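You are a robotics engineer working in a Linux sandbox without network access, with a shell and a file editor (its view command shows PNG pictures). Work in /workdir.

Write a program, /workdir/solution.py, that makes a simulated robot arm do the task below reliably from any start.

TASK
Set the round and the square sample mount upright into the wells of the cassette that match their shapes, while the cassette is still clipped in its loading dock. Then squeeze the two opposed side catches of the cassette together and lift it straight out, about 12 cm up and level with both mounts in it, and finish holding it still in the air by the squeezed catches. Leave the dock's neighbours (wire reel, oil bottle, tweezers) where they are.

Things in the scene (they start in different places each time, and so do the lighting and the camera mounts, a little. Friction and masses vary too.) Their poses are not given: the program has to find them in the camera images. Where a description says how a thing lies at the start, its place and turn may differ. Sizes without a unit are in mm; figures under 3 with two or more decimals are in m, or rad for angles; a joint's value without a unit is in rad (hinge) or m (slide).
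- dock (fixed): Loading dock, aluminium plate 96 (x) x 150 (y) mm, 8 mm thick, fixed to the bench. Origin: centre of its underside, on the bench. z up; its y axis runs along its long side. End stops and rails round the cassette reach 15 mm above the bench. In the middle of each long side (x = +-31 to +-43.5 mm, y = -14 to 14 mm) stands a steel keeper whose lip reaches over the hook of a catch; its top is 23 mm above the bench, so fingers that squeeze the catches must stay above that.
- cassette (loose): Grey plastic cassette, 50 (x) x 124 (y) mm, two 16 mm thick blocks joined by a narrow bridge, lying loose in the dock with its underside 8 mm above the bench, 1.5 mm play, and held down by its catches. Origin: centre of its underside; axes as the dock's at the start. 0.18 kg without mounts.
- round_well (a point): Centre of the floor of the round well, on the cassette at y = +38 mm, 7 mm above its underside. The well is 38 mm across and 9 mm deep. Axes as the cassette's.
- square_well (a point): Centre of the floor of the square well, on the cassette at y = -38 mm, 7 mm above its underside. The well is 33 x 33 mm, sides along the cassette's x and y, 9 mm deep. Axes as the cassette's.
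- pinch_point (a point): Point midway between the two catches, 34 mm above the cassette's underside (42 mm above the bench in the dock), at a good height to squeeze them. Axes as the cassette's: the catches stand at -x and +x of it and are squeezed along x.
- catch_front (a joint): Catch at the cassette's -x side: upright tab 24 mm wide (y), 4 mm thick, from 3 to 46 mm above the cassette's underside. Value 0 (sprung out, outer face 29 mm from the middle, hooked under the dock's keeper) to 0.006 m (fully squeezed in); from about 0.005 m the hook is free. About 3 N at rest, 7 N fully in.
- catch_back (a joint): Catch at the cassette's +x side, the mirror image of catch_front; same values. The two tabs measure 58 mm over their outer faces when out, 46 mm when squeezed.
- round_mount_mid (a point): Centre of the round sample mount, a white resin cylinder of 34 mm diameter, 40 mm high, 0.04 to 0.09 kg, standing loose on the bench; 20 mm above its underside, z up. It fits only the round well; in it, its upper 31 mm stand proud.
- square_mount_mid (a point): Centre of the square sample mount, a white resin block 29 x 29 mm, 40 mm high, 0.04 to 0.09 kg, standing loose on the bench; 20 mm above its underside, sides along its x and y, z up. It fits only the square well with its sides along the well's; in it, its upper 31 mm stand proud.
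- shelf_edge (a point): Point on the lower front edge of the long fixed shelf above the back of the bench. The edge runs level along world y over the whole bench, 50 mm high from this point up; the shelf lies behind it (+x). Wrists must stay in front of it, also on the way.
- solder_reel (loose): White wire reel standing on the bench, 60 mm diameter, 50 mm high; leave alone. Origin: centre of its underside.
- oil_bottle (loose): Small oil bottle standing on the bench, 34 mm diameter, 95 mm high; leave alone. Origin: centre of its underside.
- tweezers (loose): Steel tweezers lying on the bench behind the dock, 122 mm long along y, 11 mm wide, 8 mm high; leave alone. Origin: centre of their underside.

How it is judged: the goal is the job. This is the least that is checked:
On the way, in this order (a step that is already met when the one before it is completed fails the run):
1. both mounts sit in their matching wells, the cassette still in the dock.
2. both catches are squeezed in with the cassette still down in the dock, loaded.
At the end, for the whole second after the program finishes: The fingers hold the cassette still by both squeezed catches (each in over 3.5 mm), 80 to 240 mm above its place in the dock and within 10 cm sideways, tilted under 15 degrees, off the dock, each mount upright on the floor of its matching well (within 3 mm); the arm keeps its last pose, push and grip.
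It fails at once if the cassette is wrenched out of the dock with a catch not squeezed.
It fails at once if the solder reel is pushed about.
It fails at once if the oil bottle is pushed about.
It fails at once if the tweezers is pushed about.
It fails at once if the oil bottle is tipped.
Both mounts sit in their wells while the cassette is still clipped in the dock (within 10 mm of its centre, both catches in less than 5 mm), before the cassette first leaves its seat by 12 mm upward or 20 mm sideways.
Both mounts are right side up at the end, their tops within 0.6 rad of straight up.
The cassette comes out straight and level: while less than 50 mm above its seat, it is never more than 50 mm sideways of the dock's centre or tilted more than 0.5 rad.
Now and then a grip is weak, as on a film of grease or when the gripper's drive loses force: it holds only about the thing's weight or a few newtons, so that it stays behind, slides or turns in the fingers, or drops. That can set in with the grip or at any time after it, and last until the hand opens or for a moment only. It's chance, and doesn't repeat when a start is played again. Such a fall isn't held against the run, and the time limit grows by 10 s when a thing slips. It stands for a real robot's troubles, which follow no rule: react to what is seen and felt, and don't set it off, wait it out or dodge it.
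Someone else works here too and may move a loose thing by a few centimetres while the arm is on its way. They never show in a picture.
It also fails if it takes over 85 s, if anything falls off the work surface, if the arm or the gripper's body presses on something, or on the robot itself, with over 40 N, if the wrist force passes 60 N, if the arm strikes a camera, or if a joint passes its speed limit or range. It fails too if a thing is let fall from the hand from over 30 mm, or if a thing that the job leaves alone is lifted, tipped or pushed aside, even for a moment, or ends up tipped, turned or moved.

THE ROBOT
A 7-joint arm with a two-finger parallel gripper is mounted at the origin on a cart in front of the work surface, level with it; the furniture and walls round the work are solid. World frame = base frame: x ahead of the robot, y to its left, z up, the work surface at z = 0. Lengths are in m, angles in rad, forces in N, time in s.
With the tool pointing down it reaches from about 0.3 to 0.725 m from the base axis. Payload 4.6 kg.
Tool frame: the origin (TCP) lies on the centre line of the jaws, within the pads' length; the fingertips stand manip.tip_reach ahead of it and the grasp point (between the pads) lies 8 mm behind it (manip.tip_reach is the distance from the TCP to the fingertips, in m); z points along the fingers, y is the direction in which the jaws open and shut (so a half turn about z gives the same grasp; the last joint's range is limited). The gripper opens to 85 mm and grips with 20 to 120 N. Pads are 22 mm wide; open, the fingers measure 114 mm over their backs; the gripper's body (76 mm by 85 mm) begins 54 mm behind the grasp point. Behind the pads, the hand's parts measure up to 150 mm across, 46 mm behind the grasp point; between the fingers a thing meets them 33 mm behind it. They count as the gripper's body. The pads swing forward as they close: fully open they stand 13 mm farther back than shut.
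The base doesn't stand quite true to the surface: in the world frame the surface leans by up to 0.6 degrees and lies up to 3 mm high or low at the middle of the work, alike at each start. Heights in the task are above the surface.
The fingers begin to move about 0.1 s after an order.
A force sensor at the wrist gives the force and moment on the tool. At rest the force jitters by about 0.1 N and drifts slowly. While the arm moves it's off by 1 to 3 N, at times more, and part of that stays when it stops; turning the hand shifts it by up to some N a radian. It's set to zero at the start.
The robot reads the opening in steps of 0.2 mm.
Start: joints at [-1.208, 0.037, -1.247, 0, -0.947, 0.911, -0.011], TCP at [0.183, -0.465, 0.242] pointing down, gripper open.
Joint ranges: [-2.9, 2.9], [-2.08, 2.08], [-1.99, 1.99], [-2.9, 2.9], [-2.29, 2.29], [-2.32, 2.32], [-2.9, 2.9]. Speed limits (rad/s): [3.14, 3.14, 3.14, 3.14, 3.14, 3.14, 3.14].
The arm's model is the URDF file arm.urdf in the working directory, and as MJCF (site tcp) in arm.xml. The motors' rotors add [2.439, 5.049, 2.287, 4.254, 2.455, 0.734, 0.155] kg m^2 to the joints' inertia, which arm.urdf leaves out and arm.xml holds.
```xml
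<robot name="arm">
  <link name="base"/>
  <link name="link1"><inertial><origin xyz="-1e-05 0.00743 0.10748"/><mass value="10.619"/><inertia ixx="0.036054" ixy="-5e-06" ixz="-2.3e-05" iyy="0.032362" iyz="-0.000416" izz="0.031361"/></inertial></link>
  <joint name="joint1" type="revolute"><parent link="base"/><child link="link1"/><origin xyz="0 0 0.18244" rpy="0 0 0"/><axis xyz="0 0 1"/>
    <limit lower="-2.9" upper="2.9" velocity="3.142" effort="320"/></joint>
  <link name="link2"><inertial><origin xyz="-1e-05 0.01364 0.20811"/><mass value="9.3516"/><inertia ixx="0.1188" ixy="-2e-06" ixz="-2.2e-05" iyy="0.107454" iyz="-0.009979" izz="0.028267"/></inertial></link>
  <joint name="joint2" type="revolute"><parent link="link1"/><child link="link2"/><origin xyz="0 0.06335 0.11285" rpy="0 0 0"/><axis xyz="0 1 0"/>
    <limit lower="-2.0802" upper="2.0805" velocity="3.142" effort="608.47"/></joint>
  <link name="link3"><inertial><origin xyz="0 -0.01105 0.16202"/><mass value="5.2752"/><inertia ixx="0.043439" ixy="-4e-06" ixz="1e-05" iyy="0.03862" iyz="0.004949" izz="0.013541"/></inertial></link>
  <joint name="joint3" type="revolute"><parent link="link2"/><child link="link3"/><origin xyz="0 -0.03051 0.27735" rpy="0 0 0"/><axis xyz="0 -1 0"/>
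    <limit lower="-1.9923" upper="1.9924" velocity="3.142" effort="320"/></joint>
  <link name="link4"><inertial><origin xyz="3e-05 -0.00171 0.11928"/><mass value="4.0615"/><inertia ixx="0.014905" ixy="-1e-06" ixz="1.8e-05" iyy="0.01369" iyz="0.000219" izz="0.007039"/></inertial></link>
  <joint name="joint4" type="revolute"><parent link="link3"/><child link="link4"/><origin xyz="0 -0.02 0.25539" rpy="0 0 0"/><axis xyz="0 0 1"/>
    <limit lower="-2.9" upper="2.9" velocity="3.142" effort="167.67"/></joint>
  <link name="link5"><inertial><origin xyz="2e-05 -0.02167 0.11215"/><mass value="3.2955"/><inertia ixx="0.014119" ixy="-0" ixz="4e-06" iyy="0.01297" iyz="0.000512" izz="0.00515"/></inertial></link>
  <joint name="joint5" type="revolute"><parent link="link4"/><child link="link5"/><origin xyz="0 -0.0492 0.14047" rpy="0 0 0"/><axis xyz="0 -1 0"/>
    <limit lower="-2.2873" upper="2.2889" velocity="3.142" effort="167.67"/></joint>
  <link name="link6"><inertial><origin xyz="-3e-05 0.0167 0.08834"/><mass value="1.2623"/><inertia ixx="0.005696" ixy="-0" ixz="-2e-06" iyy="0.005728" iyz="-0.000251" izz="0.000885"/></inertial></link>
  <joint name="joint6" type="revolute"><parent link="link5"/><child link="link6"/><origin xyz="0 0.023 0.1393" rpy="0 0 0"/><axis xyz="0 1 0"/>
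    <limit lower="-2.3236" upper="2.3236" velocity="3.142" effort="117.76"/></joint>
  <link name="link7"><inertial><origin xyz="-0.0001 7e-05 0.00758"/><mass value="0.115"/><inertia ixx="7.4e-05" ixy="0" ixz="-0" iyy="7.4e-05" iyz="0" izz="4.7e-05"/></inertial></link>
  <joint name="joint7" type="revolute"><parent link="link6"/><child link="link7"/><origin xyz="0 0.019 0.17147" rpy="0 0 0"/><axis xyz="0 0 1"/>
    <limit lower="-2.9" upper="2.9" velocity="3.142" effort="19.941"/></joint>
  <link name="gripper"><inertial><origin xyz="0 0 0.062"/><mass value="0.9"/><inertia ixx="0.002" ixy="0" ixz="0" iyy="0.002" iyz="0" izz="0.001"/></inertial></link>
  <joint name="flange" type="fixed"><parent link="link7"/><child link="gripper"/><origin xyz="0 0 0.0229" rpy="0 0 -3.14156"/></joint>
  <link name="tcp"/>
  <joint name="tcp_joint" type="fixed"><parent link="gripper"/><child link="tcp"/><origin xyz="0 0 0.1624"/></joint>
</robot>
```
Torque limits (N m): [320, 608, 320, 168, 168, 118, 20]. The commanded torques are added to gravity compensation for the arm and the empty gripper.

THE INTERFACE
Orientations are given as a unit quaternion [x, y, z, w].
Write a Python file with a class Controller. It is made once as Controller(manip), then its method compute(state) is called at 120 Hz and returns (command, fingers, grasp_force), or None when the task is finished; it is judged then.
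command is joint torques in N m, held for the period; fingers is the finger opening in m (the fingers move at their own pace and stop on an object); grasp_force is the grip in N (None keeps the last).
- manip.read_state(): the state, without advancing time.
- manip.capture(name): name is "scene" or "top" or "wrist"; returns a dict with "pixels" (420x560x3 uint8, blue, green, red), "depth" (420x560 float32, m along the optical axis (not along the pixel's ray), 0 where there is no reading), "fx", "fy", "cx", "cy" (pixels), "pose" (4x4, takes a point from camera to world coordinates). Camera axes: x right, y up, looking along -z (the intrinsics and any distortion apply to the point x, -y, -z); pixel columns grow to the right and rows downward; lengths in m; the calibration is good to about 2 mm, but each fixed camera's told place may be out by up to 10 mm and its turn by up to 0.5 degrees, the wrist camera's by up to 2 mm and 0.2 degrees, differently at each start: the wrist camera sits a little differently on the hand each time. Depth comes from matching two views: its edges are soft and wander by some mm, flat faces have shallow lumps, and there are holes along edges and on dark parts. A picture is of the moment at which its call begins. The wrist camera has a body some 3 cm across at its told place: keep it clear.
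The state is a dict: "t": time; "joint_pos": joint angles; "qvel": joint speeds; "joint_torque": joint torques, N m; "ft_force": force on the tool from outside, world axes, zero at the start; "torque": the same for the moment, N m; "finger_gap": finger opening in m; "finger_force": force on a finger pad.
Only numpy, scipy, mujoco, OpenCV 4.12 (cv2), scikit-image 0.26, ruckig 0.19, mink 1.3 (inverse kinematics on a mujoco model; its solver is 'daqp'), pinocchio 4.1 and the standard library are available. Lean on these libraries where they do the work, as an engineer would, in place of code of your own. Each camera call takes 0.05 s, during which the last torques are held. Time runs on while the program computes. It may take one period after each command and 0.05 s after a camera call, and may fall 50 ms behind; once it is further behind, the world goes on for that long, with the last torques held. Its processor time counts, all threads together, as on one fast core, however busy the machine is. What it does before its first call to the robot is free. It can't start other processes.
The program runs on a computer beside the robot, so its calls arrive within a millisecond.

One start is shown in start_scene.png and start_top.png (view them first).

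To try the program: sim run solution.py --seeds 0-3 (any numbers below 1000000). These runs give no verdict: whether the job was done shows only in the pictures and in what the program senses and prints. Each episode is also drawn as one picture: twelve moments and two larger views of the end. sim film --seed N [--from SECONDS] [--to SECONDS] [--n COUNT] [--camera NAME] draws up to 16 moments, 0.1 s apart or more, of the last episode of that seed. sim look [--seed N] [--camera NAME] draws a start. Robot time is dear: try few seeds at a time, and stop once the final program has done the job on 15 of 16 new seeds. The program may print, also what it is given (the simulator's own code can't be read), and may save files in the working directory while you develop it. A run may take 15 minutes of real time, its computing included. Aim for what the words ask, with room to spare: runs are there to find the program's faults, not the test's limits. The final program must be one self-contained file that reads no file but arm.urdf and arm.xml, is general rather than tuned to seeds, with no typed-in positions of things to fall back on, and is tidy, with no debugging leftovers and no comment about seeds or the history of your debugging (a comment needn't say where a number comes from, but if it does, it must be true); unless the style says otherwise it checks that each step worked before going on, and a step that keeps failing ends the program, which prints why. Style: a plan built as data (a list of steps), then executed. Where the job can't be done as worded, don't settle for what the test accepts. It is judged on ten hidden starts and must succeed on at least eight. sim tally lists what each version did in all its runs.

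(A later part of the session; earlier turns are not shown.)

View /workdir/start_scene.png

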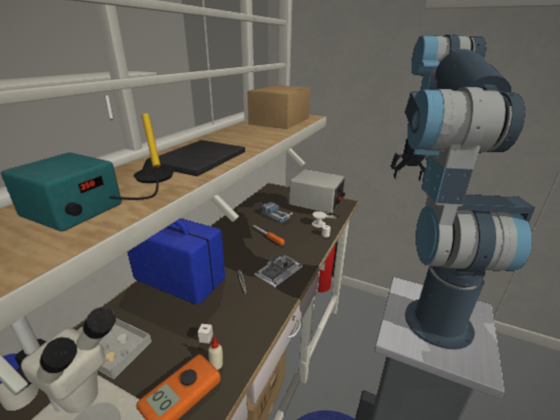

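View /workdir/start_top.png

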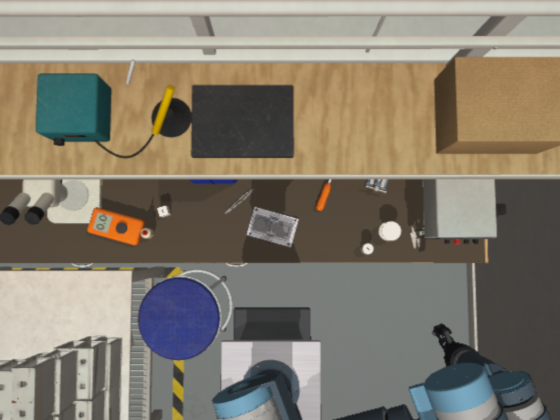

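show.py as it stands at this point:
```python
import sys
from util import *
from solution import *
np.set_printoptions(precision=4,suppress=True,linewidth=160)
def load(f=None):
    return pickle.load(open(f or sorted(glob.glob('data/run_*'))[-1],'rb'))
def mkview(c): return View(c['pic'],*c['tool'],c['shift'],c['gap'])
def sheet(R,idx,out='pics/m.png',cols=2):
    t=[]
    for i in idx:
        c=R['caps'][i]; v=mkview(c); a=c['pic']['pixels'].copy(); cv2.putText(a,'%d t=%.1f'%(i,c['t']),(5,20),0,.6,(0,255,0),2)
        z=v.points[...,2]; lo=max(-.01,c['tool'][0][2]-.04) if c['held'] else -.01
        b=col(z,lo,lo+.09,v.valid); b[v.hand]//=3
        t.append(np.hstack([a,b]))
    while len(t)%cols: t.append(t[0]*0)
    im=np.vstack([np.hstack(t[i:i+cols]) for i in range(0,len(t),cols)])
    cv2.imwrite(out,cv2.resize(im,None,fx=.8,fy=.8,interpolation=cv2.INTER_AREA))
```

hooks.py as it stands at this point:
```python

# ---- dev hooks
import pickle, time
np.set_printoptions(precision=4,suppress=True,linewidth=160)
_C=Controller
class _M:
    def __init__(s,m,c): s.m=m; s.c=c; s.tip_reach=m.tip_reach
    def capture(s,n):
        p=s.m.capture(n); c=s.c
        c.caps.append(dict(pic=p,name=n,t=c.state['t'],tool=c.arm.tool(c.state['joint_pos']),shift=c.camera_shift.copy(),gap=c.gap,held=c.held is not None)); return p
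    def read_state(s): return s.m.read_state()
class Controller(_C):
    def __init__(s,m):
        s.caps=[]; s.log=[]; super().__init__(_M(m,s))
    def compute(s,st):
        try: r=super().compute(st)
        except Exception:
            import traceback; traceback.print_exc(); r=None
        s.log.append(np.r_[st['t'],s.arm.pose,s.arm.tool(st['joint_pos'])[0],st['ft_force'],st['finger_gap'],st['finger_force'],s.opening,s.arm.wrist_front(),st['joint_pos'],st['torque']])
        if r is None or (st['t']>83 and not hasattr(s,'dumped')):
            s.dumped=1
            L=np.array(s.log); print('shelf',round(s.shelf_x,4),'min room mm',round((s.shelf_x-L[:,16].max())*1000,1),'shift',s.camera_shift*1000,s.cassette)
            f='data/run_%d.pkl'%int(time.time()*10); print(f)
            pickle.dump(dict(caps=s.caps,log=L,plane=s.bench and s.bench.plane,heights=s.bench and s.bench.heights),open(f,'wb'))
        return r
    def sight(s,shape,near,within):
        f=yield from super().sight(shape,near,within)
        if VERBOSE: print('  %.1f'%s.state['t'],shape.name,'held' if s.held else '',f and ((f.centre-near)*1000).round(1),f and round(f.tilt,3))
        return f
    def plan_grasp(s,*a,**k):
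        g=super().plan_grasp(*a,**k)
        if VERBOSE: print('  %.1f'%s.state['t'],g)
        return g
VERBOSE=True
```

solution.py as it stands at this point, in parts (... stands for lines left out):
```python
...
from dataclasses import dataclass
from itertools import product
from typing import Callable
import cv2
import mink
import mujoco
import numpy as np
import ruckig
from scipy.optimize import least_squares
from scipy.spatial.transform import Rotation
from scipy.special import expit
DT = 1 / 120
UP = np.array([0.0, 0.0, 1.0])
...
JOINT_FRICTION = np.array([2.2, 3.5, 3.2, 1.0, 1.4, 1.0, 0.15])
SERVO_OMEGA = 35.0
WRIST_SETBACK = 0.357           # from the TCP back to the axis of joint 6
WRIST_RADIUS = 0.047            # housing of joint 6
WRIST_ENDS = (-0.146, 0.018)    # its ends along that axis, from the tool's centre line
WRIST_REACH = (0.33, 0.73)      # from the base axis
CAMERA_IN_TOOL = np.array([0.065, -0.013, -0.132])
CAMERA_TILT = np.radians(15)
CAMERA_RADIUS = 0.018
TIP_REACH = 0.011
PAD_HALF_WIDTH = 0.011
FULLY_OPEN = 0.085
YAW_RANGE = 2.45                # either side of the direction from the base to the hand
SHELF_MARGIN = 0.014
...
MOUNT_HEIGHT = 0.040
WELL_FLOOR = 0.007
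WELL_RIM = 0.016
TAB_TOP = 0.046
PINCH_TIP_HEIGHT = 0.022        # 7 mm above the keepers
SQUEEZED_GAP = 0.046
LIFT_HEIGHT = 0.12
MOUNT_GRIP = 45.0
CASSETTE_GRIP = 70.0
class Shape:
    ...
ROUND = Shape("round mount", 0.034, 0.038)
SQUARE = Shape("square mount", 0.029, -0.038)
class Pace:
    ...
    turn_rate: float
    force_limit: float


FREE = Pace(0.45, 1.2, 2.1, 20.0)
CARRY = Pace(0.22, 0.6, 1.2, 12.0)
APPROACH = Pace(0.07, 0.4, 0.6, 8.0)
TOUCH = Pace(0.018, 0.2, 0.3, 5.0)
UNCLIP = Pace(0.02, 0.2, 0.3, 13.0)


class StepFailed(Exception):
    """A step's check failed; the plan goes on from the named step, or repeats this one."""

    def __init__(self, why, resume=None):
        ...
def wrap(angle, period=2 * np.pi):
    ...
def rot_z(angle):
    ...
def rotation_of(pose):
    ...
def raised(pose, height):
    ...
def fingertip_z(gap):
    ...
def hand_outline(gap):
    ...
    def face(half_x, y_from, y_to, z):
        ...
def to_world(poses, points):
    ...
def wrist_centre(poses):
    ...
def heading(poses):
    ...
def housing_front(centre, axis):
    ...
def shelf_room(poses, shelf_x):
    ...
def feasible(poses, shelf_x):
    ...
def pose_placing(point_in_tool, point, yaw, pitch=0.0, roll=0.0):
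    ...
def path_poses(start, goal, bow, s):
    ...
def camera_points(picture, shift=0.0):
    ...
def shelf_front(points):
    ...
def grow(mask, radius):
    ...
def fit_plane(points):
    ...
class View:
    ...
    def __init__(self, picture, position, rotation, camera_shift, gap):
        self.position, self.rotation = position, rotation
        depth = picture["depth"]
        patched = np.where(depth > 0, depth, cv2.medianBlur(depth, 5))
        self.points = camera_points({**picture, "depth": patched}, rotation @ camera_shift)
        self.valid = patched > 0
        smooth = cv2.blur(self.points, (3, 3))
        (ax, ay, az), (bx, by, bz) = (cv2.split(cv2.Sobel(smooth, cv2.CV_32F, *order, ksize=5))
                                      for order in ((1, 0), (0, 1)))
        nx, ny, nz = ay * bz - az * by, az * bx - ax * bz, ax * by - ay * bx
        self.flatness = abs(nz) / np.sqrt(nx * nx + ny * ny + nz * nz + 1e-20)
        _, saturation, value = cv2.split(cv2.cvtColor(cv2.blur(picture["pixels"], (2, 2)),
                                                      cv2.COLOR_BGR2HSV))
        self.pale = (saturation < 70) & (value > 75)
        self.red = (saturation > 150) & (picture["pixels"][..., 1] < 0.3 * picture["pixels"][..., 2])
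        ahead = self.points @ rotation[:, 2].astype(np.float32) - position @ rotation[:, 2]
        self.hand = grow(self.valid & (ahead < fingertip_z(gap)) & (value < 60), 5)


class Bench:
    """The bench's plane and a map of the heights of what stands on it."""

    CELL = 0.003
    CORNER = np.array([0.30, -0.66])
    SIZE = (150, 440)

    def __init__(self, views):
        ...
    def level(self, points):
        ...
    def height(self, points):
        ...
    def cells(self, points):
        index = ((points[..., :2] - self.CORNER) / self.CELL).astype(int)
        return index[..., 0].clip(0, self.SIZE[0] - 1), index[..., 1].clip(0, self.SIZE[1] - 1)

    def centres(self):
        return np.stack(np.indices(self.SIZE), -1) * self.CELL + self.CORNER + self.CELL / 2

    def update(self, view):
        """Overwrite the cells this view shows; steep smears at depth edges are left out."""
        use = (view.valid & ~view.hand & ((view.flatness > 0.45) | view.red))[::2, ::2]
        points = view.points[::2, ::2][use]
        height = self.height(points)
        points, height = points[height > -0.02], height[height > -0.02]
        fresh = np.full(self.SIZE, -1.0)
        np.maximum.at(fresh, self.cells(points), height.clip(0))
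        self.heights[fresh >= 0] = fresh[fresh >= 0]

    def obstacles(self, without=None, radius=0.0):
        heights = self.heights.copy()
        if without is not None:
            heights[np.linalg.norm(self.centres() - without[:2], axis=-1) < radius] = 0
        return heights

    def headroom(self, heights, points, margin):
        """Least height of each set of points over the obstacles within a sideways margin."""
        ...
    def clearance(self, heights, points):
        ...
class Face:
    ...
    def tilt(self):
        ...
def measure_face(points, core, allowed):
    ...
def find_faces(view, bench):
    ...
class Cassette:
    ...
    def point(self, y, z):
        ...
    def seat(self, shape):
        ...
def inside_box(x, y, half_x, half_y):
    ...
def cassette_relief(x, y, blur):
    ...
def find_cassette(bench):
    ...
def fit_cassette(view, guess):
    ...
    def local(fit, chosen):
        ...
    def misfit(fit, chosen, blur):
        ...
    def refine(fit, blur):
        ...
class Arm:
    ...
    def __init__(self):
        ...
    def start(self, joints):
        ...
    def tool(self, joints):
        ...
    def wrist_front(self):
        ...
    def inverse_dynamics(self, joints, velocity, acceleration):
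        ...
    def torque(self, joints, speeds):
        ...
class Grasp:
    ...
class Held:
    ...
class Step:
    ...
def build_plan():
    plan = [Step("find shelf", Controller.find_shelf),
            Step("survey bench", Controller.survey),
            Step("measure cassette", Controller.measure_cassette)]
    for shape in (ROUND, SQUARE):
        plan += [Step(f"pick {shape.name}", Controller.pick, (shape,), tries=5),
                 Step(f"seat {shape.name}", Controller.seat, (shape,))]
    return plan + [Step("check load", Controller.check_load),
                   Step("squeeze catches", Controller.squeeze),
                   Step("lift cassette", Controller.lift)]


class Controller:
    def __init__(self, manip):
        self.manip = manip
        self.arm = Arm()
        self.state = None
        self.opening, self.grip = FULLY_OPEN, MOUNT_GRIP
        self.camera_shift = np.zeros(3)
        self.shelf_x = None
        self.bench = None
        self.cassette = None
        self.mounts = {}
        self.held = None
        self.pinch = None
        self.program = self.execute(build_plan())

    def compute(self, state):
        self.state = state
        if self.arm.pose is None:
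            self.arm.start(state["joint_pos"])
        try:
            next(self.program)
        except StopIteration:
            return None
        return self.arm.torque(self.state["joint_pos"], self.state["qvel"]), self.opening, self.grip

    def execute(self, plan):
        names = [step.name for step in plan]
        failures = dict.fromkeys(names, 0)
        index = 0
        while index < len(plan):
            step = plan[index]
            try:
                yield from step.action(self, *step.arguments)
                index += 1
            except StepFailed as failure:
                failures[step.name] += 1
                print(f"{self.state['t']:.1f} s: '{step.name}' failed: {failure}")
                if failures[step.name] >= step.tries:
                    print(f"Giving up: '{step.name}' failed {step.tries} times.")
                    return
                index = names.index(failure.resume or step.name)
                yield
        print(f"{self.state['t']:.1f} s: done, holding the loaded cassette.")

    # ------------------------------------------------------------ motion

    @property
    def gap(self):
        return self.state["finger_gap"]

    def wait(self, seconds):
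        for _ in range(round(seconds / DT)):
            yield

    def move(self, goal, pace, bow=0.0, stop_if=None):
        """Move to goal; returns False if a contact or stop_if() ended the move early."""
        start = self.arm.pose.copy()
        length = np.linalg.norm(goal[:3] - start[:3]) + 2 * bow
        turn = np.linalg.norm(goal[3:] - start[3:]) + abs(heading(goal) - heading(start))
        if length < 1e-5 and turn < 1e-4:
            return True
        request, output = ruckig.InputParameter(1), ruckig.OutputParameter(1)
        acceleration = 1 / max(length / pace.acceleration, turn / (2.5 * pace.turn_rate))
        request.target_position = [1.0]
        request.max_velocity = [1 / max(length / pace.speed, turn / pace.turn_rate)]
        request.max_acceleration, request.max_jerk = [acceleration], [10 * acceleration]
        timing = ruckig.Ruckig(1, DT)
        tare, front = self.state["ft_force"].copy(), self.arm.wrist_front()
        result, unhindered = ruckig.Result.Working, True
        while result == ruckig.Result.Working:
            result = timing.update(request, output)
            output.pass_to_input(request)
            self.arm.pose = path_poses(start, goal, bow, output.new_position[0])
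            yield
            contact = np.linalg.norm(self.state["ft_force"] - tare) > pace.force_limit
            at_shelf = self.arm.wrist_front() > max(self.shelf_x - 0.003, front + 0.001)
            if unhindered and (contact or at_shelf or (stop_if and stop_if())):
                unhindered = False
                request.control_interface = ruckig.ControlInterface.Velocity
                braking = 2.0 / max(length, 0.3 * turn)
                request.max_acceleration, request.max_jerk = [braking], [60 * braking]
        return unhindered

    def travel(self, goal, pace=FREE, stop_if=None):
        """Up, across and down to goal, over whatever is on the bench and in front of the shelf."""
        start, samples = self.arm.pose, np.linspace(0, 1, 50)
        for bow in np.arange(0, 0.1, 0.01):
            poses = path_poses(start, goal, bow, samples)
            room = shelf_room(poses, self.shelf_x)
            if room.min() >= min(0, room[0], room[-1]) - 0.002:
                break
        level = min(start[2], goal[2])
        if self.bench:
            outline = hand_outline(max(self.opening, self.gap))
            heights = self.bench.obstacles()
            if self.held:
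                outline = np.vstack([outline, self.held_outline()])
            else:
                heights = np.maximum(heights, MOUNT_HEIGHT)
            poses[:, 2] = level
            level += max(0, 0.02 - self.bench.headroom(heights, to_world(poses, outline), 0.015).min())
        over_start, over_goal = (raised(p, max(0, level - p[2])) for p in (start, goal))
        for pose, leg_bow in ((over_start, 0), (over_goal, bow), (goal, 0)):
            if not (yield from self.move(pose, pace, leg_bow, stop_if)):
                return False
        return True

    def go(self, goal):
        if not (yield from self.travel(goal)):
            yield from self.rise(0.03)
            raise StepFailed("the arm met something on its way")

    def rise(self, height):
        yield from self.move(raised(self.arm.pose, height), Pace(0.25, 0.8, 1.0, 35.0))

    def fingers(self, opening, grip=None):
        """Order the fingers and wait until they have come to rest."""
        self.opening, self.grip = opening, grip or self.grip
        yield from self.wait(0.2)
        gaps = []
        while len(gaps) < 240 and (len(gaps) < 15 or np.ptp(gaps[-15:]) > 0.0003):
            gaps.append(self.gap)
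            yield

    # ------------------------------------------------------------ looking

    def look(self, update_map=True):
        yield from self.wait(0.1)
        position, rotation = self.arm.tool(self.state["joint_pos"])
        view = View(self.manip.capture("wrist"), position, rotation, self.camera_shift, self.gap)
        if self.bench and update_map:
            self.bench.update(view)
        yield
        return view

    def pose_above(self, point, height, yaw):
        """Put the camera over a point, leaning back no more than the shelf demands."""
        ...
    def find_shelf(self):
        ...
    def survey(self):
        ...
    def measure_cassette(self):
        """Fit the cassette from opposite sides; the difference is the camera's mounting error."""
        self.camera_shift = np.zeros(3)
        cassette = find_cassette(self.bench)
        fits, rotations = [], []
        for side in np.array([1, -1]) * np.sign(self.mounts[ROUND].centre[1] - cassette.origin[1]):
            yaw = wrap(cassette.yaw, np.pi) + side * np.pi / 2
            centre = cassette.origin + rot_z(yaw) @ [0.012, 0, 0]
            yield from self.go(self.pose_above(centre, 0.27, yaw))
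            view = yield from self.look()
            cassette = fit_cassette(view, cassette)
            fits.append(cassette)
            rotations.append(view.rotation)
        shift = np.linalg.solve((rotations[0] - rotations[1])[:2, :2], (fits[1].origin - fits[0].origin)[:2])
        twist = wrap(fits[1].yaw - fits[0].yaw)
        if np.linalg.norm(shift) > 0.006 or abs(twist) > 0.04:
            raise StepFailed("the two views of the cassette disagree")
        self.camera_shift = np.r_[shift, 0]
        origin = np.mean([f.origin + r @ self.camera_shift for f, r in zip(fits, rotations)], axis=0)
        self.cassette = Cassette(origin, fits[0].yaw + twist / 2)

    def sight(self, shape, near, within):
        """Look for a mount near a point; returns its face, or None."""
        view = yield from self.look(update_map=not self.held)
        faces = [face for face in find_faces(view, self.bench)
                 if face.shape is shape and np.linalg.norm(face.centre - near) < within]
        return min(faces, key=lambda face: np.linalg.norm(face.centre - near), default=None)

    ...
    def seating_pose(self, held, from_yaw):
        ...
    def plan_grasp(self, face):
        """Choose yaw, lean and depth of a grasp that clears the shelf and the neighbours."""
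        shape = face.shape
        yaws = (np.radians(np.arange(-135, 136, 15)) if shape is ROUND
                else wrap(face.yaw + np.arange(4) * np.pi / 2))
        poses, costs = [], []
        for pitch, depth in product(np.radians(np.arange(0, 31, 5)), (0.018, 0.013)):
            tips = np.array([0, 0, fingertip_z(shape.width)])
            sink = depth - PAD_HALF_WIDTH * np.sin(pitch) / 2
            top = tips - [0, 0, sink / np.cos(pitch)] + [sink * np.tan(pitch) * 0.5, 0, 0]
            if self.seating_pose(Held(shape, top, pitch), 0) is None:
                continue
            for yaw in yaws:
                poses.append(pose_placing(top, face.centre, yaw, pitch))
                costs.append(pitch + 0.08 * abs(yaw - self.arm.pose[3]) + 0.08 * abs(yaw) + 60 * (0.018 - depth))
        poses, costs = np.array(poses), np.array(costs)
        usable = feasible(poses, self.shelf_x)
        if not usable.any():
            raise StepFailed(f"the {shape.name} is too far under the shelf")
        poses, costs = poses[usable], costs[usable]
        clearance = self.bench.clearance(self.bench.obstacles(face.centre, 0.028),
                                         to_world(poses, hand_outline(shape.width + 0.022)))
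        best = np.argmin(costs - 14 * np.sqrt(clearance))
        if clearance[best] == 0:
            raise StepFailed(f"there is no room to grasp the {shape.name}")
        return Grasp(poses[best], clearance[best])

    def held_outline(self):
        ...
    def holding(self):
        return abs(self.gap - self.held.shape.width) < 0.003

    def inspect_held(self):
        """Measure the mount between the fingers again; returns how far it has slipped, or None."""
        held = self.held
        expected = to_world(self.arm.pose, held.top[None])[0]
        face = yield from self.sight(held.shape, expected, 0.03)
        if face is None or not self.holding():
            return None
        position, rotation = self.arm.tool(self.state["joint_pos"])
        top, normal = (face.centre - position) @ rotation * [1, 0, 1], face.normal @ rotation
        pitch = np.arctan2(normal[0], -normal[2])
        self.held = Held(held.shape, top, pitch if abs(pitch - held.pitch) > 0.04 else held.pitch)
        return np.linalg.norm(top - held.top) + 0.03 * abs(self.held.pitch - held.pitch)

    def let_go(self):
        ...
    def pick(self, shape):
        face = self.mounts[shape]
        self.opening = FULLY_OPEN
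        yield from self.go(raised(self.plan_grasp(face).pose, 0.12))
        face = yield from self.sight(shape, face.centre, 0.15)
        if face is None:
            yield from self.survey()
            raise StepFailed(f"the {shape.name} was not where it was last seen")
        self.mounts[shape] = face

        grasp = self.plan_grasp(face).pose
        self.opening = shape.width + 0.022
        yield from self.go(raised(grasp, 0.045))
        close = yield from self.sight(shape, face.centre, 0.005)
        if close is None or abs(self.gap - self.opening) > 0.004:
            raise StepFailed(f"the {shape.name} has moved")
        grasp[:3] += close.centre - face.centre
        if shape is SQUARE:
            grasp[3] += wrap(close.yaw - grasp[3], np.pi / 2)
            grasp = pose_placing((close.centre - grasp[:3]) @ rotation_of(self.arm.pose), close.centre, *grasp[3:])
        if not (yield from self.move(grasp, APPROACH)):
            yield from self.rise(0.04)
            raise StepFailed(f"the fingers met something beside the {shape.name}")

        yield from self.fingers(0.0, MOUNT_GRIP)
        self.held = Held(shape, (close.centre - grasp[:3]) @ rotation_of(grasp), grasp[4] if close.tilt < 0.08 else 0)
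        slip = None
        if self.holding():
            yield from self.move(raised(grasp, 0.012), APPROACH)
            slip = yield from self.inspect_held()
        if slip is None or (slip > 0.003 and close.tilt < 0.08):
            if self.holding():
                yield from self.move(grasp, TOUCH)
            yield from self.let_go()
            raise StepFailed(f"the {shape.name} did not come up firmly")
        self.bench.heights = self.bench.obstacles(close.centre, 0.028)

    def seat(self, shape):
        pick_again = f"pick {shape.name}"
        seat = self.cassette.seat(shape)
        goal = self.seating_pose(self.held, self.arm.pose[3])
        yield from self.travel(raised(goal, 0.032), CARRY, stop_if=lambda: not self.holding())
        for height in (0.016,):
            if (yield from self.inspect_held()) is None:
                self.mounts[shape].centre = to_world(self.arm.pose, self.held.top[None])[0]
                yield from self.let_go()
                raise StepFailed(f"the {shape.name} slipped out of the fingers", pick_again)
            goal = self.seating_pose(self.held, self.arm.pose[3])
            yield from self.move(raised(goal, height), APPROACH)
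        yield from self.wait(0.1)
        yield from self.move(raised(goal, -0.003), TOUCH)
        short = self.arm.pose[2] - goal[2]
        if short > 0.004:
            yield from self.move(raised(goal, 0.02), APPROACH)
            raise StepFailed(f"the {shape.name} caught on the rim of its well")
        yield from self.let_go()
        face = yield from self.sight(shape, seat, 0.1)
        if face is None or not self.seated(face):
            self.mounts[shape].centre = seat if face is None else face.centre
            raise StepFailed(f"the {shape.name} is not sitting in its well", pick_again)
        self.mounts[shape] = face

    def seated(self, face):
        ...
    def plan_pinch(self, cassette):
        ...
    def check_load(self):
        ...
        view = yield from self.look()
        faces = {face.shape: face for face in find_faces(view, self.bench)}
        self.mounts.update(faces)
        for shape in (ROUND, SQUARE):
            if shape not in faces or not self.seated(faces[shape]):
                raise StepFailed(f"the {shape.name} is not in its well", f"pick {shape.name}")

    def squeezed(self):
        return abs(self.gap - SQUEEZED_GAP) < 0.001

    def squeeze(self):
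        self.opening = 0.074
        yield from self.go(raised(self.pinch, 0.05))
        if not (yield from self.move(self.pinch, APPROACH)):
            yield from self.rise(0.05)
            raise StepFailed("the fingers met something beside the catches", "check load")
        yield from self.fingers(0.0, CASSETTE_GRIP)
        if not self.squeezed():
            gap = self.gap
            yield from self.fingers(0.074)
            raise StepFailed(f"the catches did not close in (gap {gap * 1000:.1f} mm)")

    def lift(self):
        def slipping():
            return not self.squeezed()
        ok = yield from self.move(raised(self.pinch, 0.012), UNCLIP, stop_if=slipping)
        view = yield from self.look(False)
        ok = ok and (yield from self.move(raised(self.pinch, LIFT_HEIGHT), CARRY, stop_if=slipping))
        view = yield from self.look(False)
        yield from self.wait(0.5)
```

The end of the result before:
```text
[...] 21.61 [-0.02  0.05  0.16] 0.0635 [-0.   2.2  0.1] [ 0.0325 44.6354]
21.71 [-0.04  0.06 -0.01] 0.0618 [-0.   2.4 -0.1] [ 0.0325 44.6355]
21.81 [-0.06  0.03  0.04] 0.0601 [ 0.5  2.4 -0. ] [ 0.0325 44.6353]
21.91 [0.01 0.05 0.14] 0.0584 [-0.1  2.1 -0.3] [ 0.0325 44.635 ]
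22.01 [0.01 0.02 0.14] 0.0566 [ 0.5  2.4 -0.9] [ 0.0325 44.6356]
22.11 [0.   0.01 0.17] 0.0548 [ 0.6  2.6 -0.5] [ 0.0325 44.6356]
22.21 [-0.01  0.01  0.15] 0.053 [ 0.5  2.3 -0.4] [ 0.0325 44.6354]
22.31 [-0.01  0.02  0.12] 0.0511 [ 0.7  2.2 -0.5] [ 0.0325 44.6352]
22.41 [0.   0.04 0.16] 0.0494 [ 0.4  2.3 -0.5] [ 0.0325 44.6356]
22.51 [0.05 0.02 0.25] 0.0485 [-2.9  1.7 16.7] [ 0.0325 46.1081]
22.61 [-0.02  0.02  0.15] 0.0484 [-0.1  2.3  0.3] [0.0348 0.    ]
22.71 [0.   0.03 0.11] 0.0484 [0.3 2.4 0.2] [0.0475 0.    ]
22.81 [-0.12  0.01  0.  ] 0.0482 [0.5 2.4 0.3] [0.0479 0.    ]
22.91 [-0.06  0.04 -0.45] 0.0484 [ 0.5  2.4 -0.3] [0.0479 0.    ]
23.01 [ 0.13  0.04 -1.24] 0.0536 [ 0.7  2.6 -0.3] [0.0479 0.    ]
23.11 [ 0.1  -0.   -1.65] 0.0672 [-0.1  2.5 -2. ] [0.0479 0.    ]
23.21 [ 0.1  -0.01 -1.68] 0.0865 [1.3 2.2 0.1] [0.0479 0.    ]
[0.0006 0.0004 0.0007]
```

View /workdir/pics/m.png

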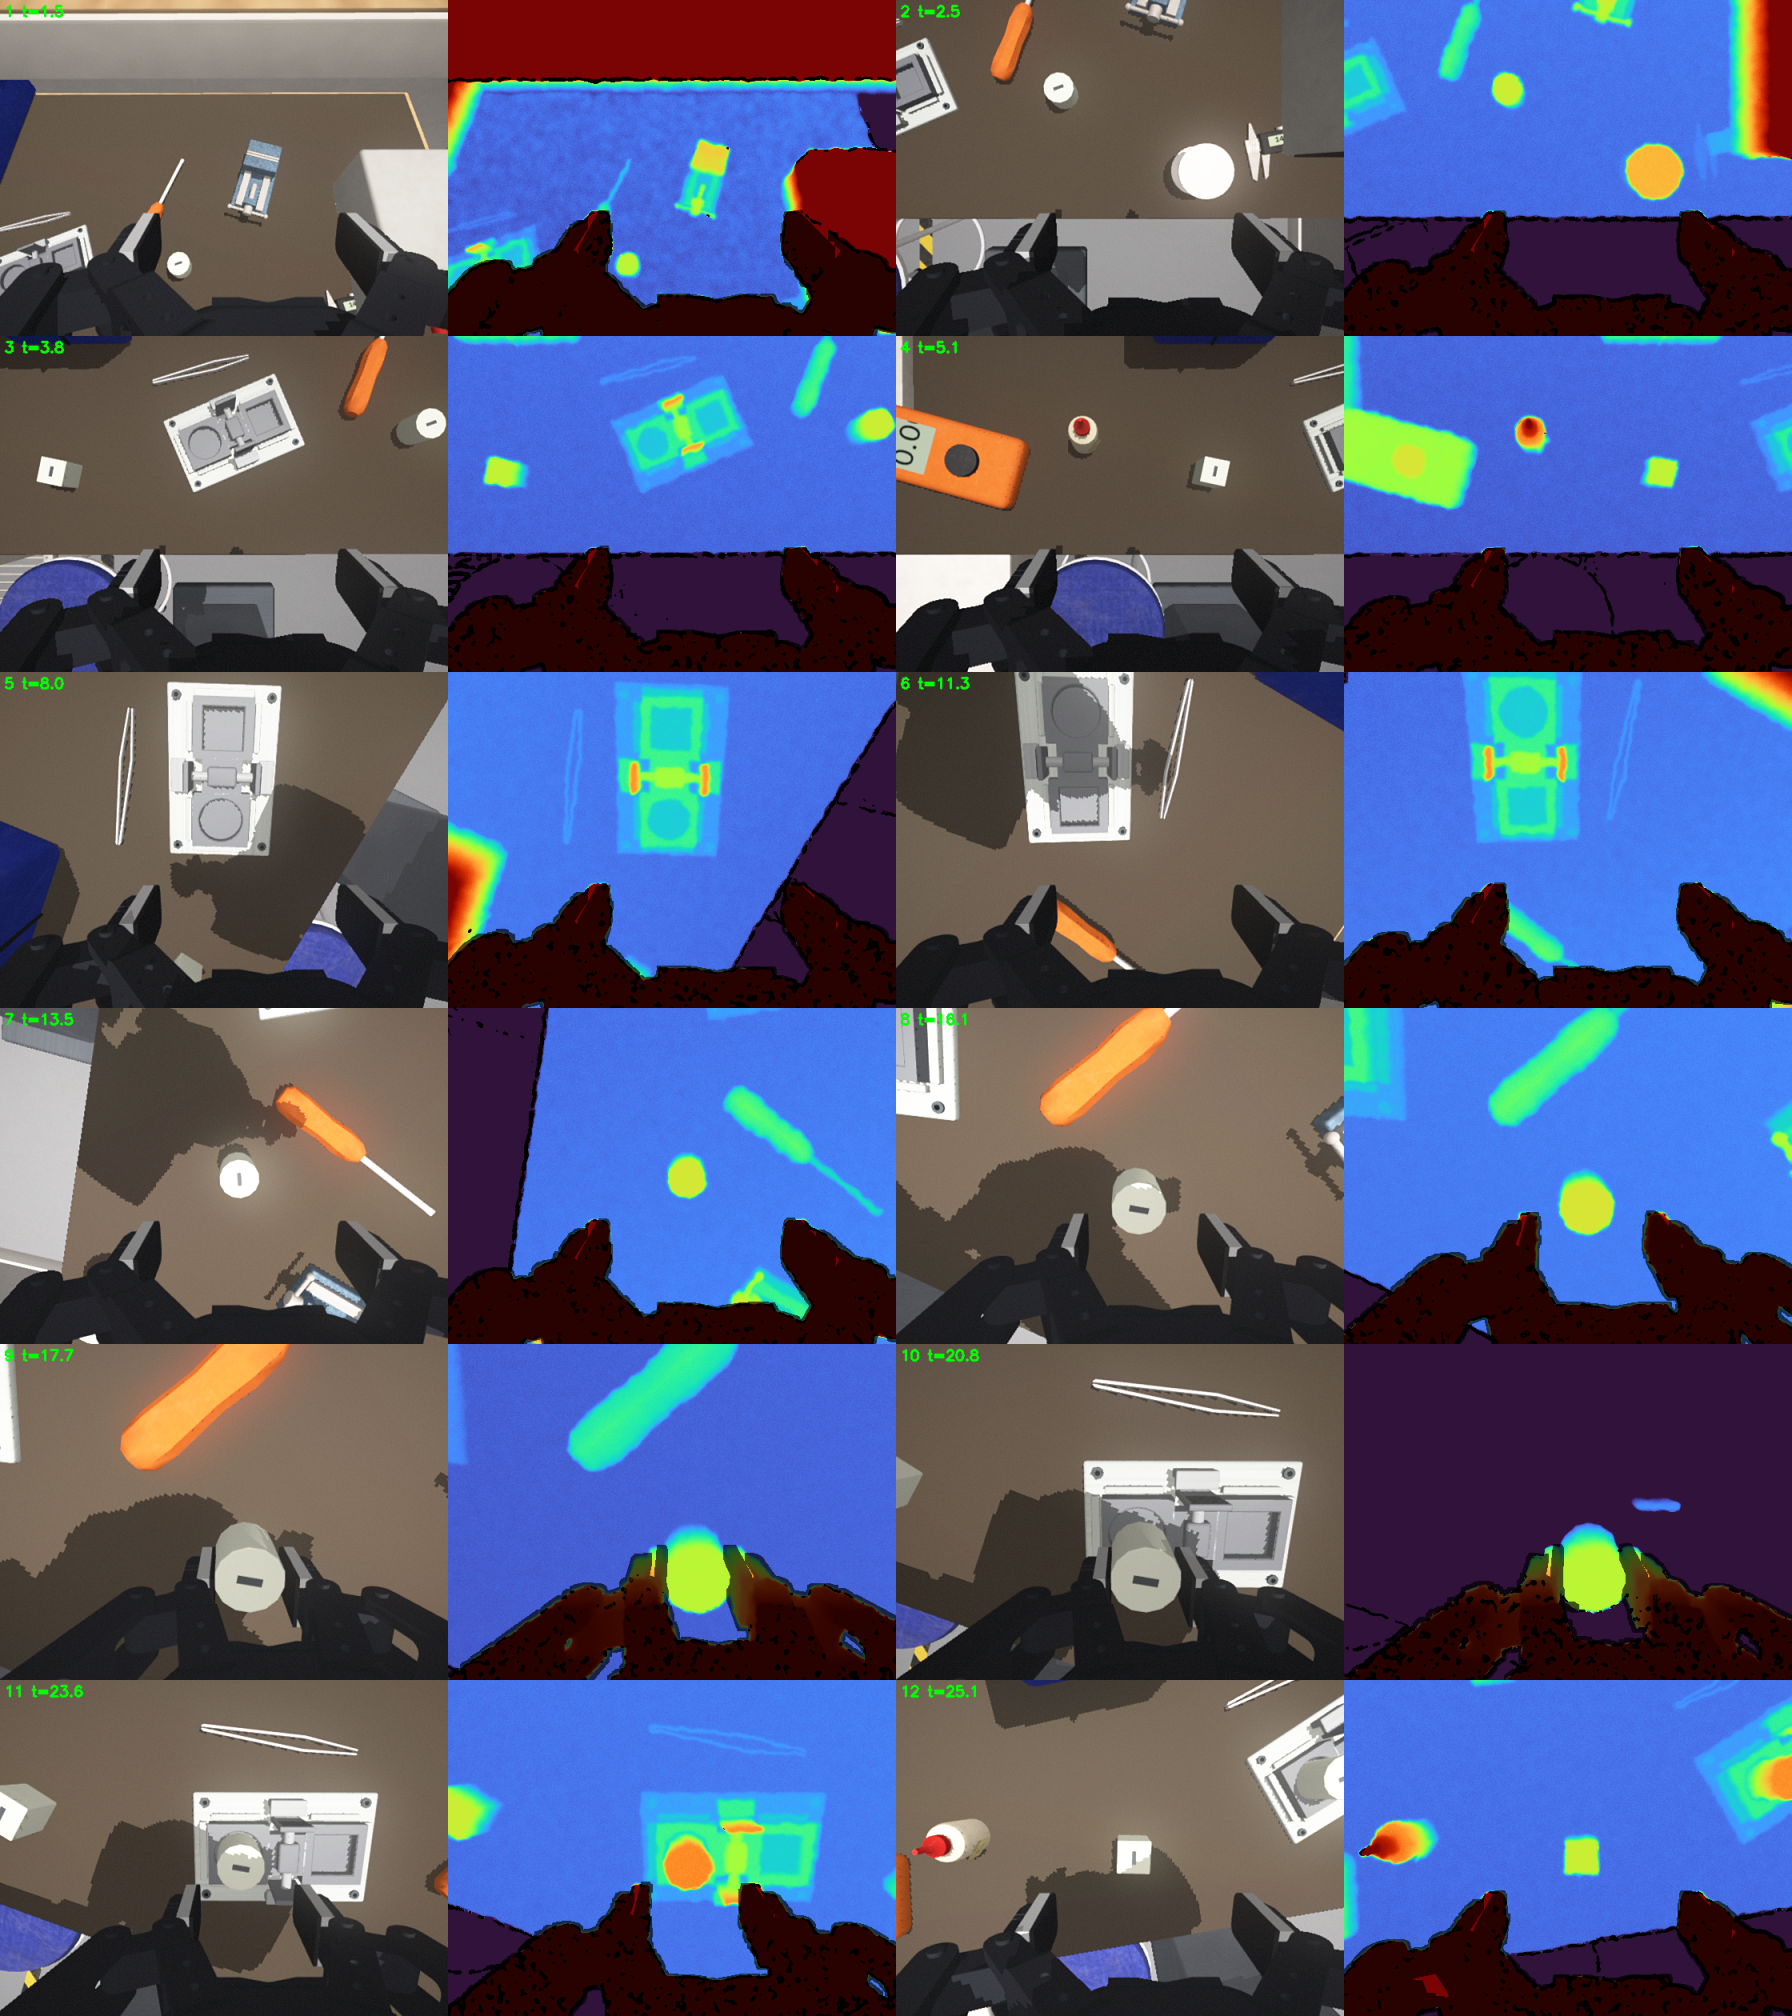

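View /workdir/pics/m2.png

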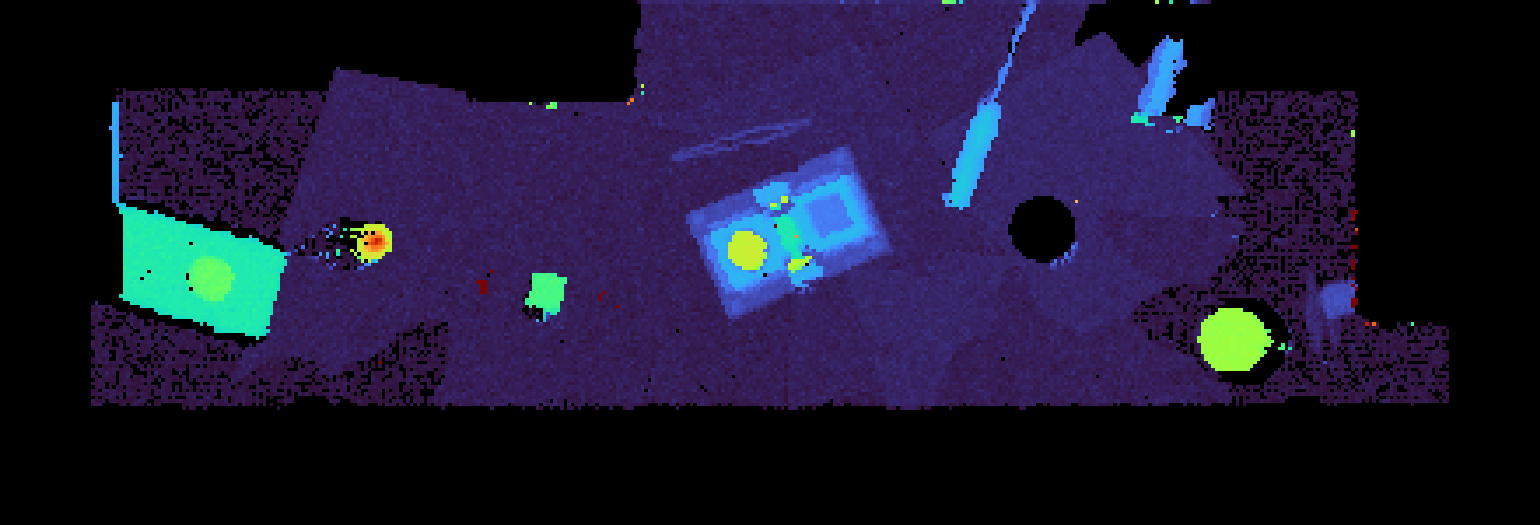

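```bash
cd /workdir; python - <<'E'
s=open('solution.py').read()
def rep(a,b,n=1):
    global s
    assert a in s,a
    s=s.replace(a,b,n)
def between(a,b,new):
    global s
    i=s.index(a); j=s.index(b,i) if b else len(s)
    s=s[:i]+new+s[j:]
between('        self.flatness = abs(nz)','class Bench:','''        length = np.sqrt(nx * nx + ny * ny + nz * nz + 1e-20)
        self.flatness = abs(nz) / length
        rx, ry, rz = cv2.split(smooth - picture["pose"][:3, 3].astype(np.float32))
        self.facing = abs(nx * rx + ny * ry + nz * rz) / length / np.sqrt(rx * rx + ry * ry + rz * rz + 1e-20)
        _, saturation, self.brightness = cv2.split(cv2.cvtColor(cv2.blur(picture["pixels"], (2, 2)),
                                                                cv2.COLOR_BGR2HSV))
        self.pale = (saturation < 70) & (self.brightness > 75)
        x, y, z = cv2.split(cv2.transform(self.points, np.c_[rotation.T, -position @ rotation]))
        self.hand = grow(self.valid & (z < fingertip_z(gap)) & (abs(x) < 0.025 - 0.3 * z)
                         & (abs(y) < gap / 2 + 0.02 - 0.6 * z), 7)


''')
between('    def update(self, view):','    def obstacles','''    def update(self, view):
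        """Raise cells to what the view shows; lower them only where it shows level ground.

        Surfaces that run along the line of sight are smears at depth edges and are left out.
        """
        use = cv2.erode((view.valid & ~view.hand & (view.facing > 0.25)).view(np.uint8), None).view(bool)
        points, flat = view.points[::2, ::2][use[::2, ::2]], view.flatness[::2, ::2][use[::2, ::2]] > 0.9
        height = self.height(points)
        flat &= height > -0.02
        self.heights[self.cells(points[flat])] = 0
        np.maximum.at(self.heights, self.cells(points), height.astype(np.float32))

''')
rep('''        heights = self.heights.copy()
''','''        """The height map, less the thing at one place. Tall tips blur, so they get extra height."""
        heights = self.heights + np.float32(0.012) * (self.heights > 0.072)
''')
rep("        self.bench.heights = self.bench.obstacles(close.centre, 0.028)\n","        self.bench.heights[self.bench.around(close.centre)] = 0\n")
between("        if without is not None:","        return heights","""        if without is not None:
            heights[self.around(without)] = 0
""")
rep("def obstacles(self, without=None, radius=0.0):","""def around(self, point):
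        \"\"\"The cells that a mount at this point may cover.\"\"\"
        return np.linalg.norm(self.centres() - point[:2], axis=-1) < 0.029

    def obstacles(self, without=None):""")
rep("obstacles(face.centre, 0.028)","obstacles(face.centre)")
rep("TOUCH = Pace(0.018,","TOUCH = Pace(0.012,")
between("    def fingers(self","    # ------------------------------------------------------------ looking",'''    def fingers(self, opening, grip=None):
        """Order the fingers and wait until they rest; a closing hand gives way to what it feels."""
        closing = opening < self.gap
        self.opening, self.grip = opening, grip or self.grip
        start, tare = self.arm.pose.copy(), self.state["ft_force"].copy()
        gaps = []
        while len(gaps) < 240:
            gaps.append(self.gap)
            force = (self.state["ft_force"] - tare) * closing
            excess = force - force.clip(-1.5, 1.5)
            if len(gaps) > 36 and np.ptp(gaps[-15:]) < 0.0003 and np.linalg.norm(excess) < 1:
                return
            shift = self.arm.pose[:3] - start[:3] + (0.0003 * excess).clip(-0.006, 0.006) * DT
            self.arm.pose = start + np.r_[shift.clip(-0.004, 0.004), 0, 0, 0]
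            yield

''')
rep("        return abs(self.gap - self.held.shape.width) < 0.003","        return abs(self.gap - self.held.shape.width) < 0.004")
between("    def squeezed(self):",None,'''    def squeezed(self):
        return SQUEEZED_GAP - 0.004 < self.gap < SQUEEZED_GAP + 0.0005

    def squeeze(self):
        self.opening = 0.074
        yield from self.go(raised(self.pinch, 0.05))
        if not (yield from self.move(self.pinch, APPROACH)):
            yield from self.rise(0.05)
            raise StepFailed("the fingers met something beside the catches", "check load")
        yield from self.fingers(0.0, CASSETTE_GRIP)
        if not self.squeezed():
            gap = self.gap
            yield from self.fingers(0.074)
            raise StepFailed(f"the catches did not close in (gap {gap * 1000:.1f} mm)")

    def cassette_slip(self, shape, top, normal):
        """How far the mount under the camera has moved from this place in the hand, or inf."""
        face = yield from self.sight(shape, to_world(self.arm.pose, top[None])[0], 0.04, update_map=False)
        if face is None or not self.squeezed():
            return np.inf
        position, rotation = self.arm.tool(self.state["joint_pos"])
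        return max(np.linalg.norm((face.centre - position) @ rotation - top),
                   0.04 * np.linalg.norm(face.normal @ rotation - normal))

    def lift(self):
        docked = self.arm.pose.copy()
        rotation = rotation_of(docked)
        witness = max(self.mounts.values(), key=lambda face: face.centre @ rotation[:, 0])
        in_hand = (witness.shape, (witness.centre - docked[:3]) @ rotation, witness.normal @ rotation)
        for height, pace in ((0.008, UNCLIP), (0.025, UNCLIP), (LIFT_HEIGHT, CARRY), (LIFT_HEIGHT, None)):
            if pace:
                free = yield from self.move(raised(docked, height), pace, stop_if=lambda: not self.squeezed())
            else:
                yield from self.wait(0.4)
            if not free or (yield from self.cassette_slip(*in_hand)) > 0.005:
                yield from self.put_cassette_back(docked)
                raise StepFailed("the cassette did not come up firmly", "check load")

    def put_cassette_back(self, docked):
        if self.gap > SQUEEZED_GAP - 0.004:
            if self.arm.pose[2] > docked[2] + 0.04:
                yield from self.move(raised(docked, 0.04), CARRY)
            yield from self.move(docked, Pace(0.025, 0.3, 0.3, 8.0))
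        yield from self.fingers(FULLY_OPEN)
        yield from self.rise(0.04)
''')
rep("def sight(self, shape, near, within):","def sight(self, shape, near, within, update_map=True):")
rep("self.look(update_map=not self.held)","self.look(update_map)")
rep("self.sight(held.shape, expected, 0.03)","self.sight(held.shape, expected, 0.03, update_map=False)")
rep("for height in (0.016,):","for height in (0.012,):")
rep("[0.012, 0, 0]\n","[0.022, 0, 0]\n")
rep("UNCLIP = Pace(0.02,","UNCLIP = Pace(0.025,")
open('solution.py','w').write(s)
h=open('hooks.py').read().replace("near,within)","near,within,**k)")
open('hooks.py','w').write(h)
E
python - <<'E'
from show import *
import time
R=load(); t=time.time(); V=[mkview(c) for c in R['caps'][2:]]; print((time.time()-t)/len(V))
t=time.time();b=Bench(V[:3]);print(time.time()-t); a=b.heights.copy()
t=time.time();print(find_cassette(b),time.time()-t)
for v,c in zip(V[3:],R['caps'][5:]):
    if not c['held']: b.update(v)
cv2.imwrite('pics/m2.png',np.vstack([cv2.resize(col(x,0,.1,x!=0)[::-1,::-1],None,fx=3.5,fy=3.5,interpolation=0) for x in(a,b.heights)]))
E
```

View /workdir/pics/m2.png

```text
0.009304805235429243
0.012079477310180664
Cassette(origin=array([ 0.5475, -0.0135,  0.0096]), yaw=np.float64(0.4363323129985824)) 0.024451017379760742
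```

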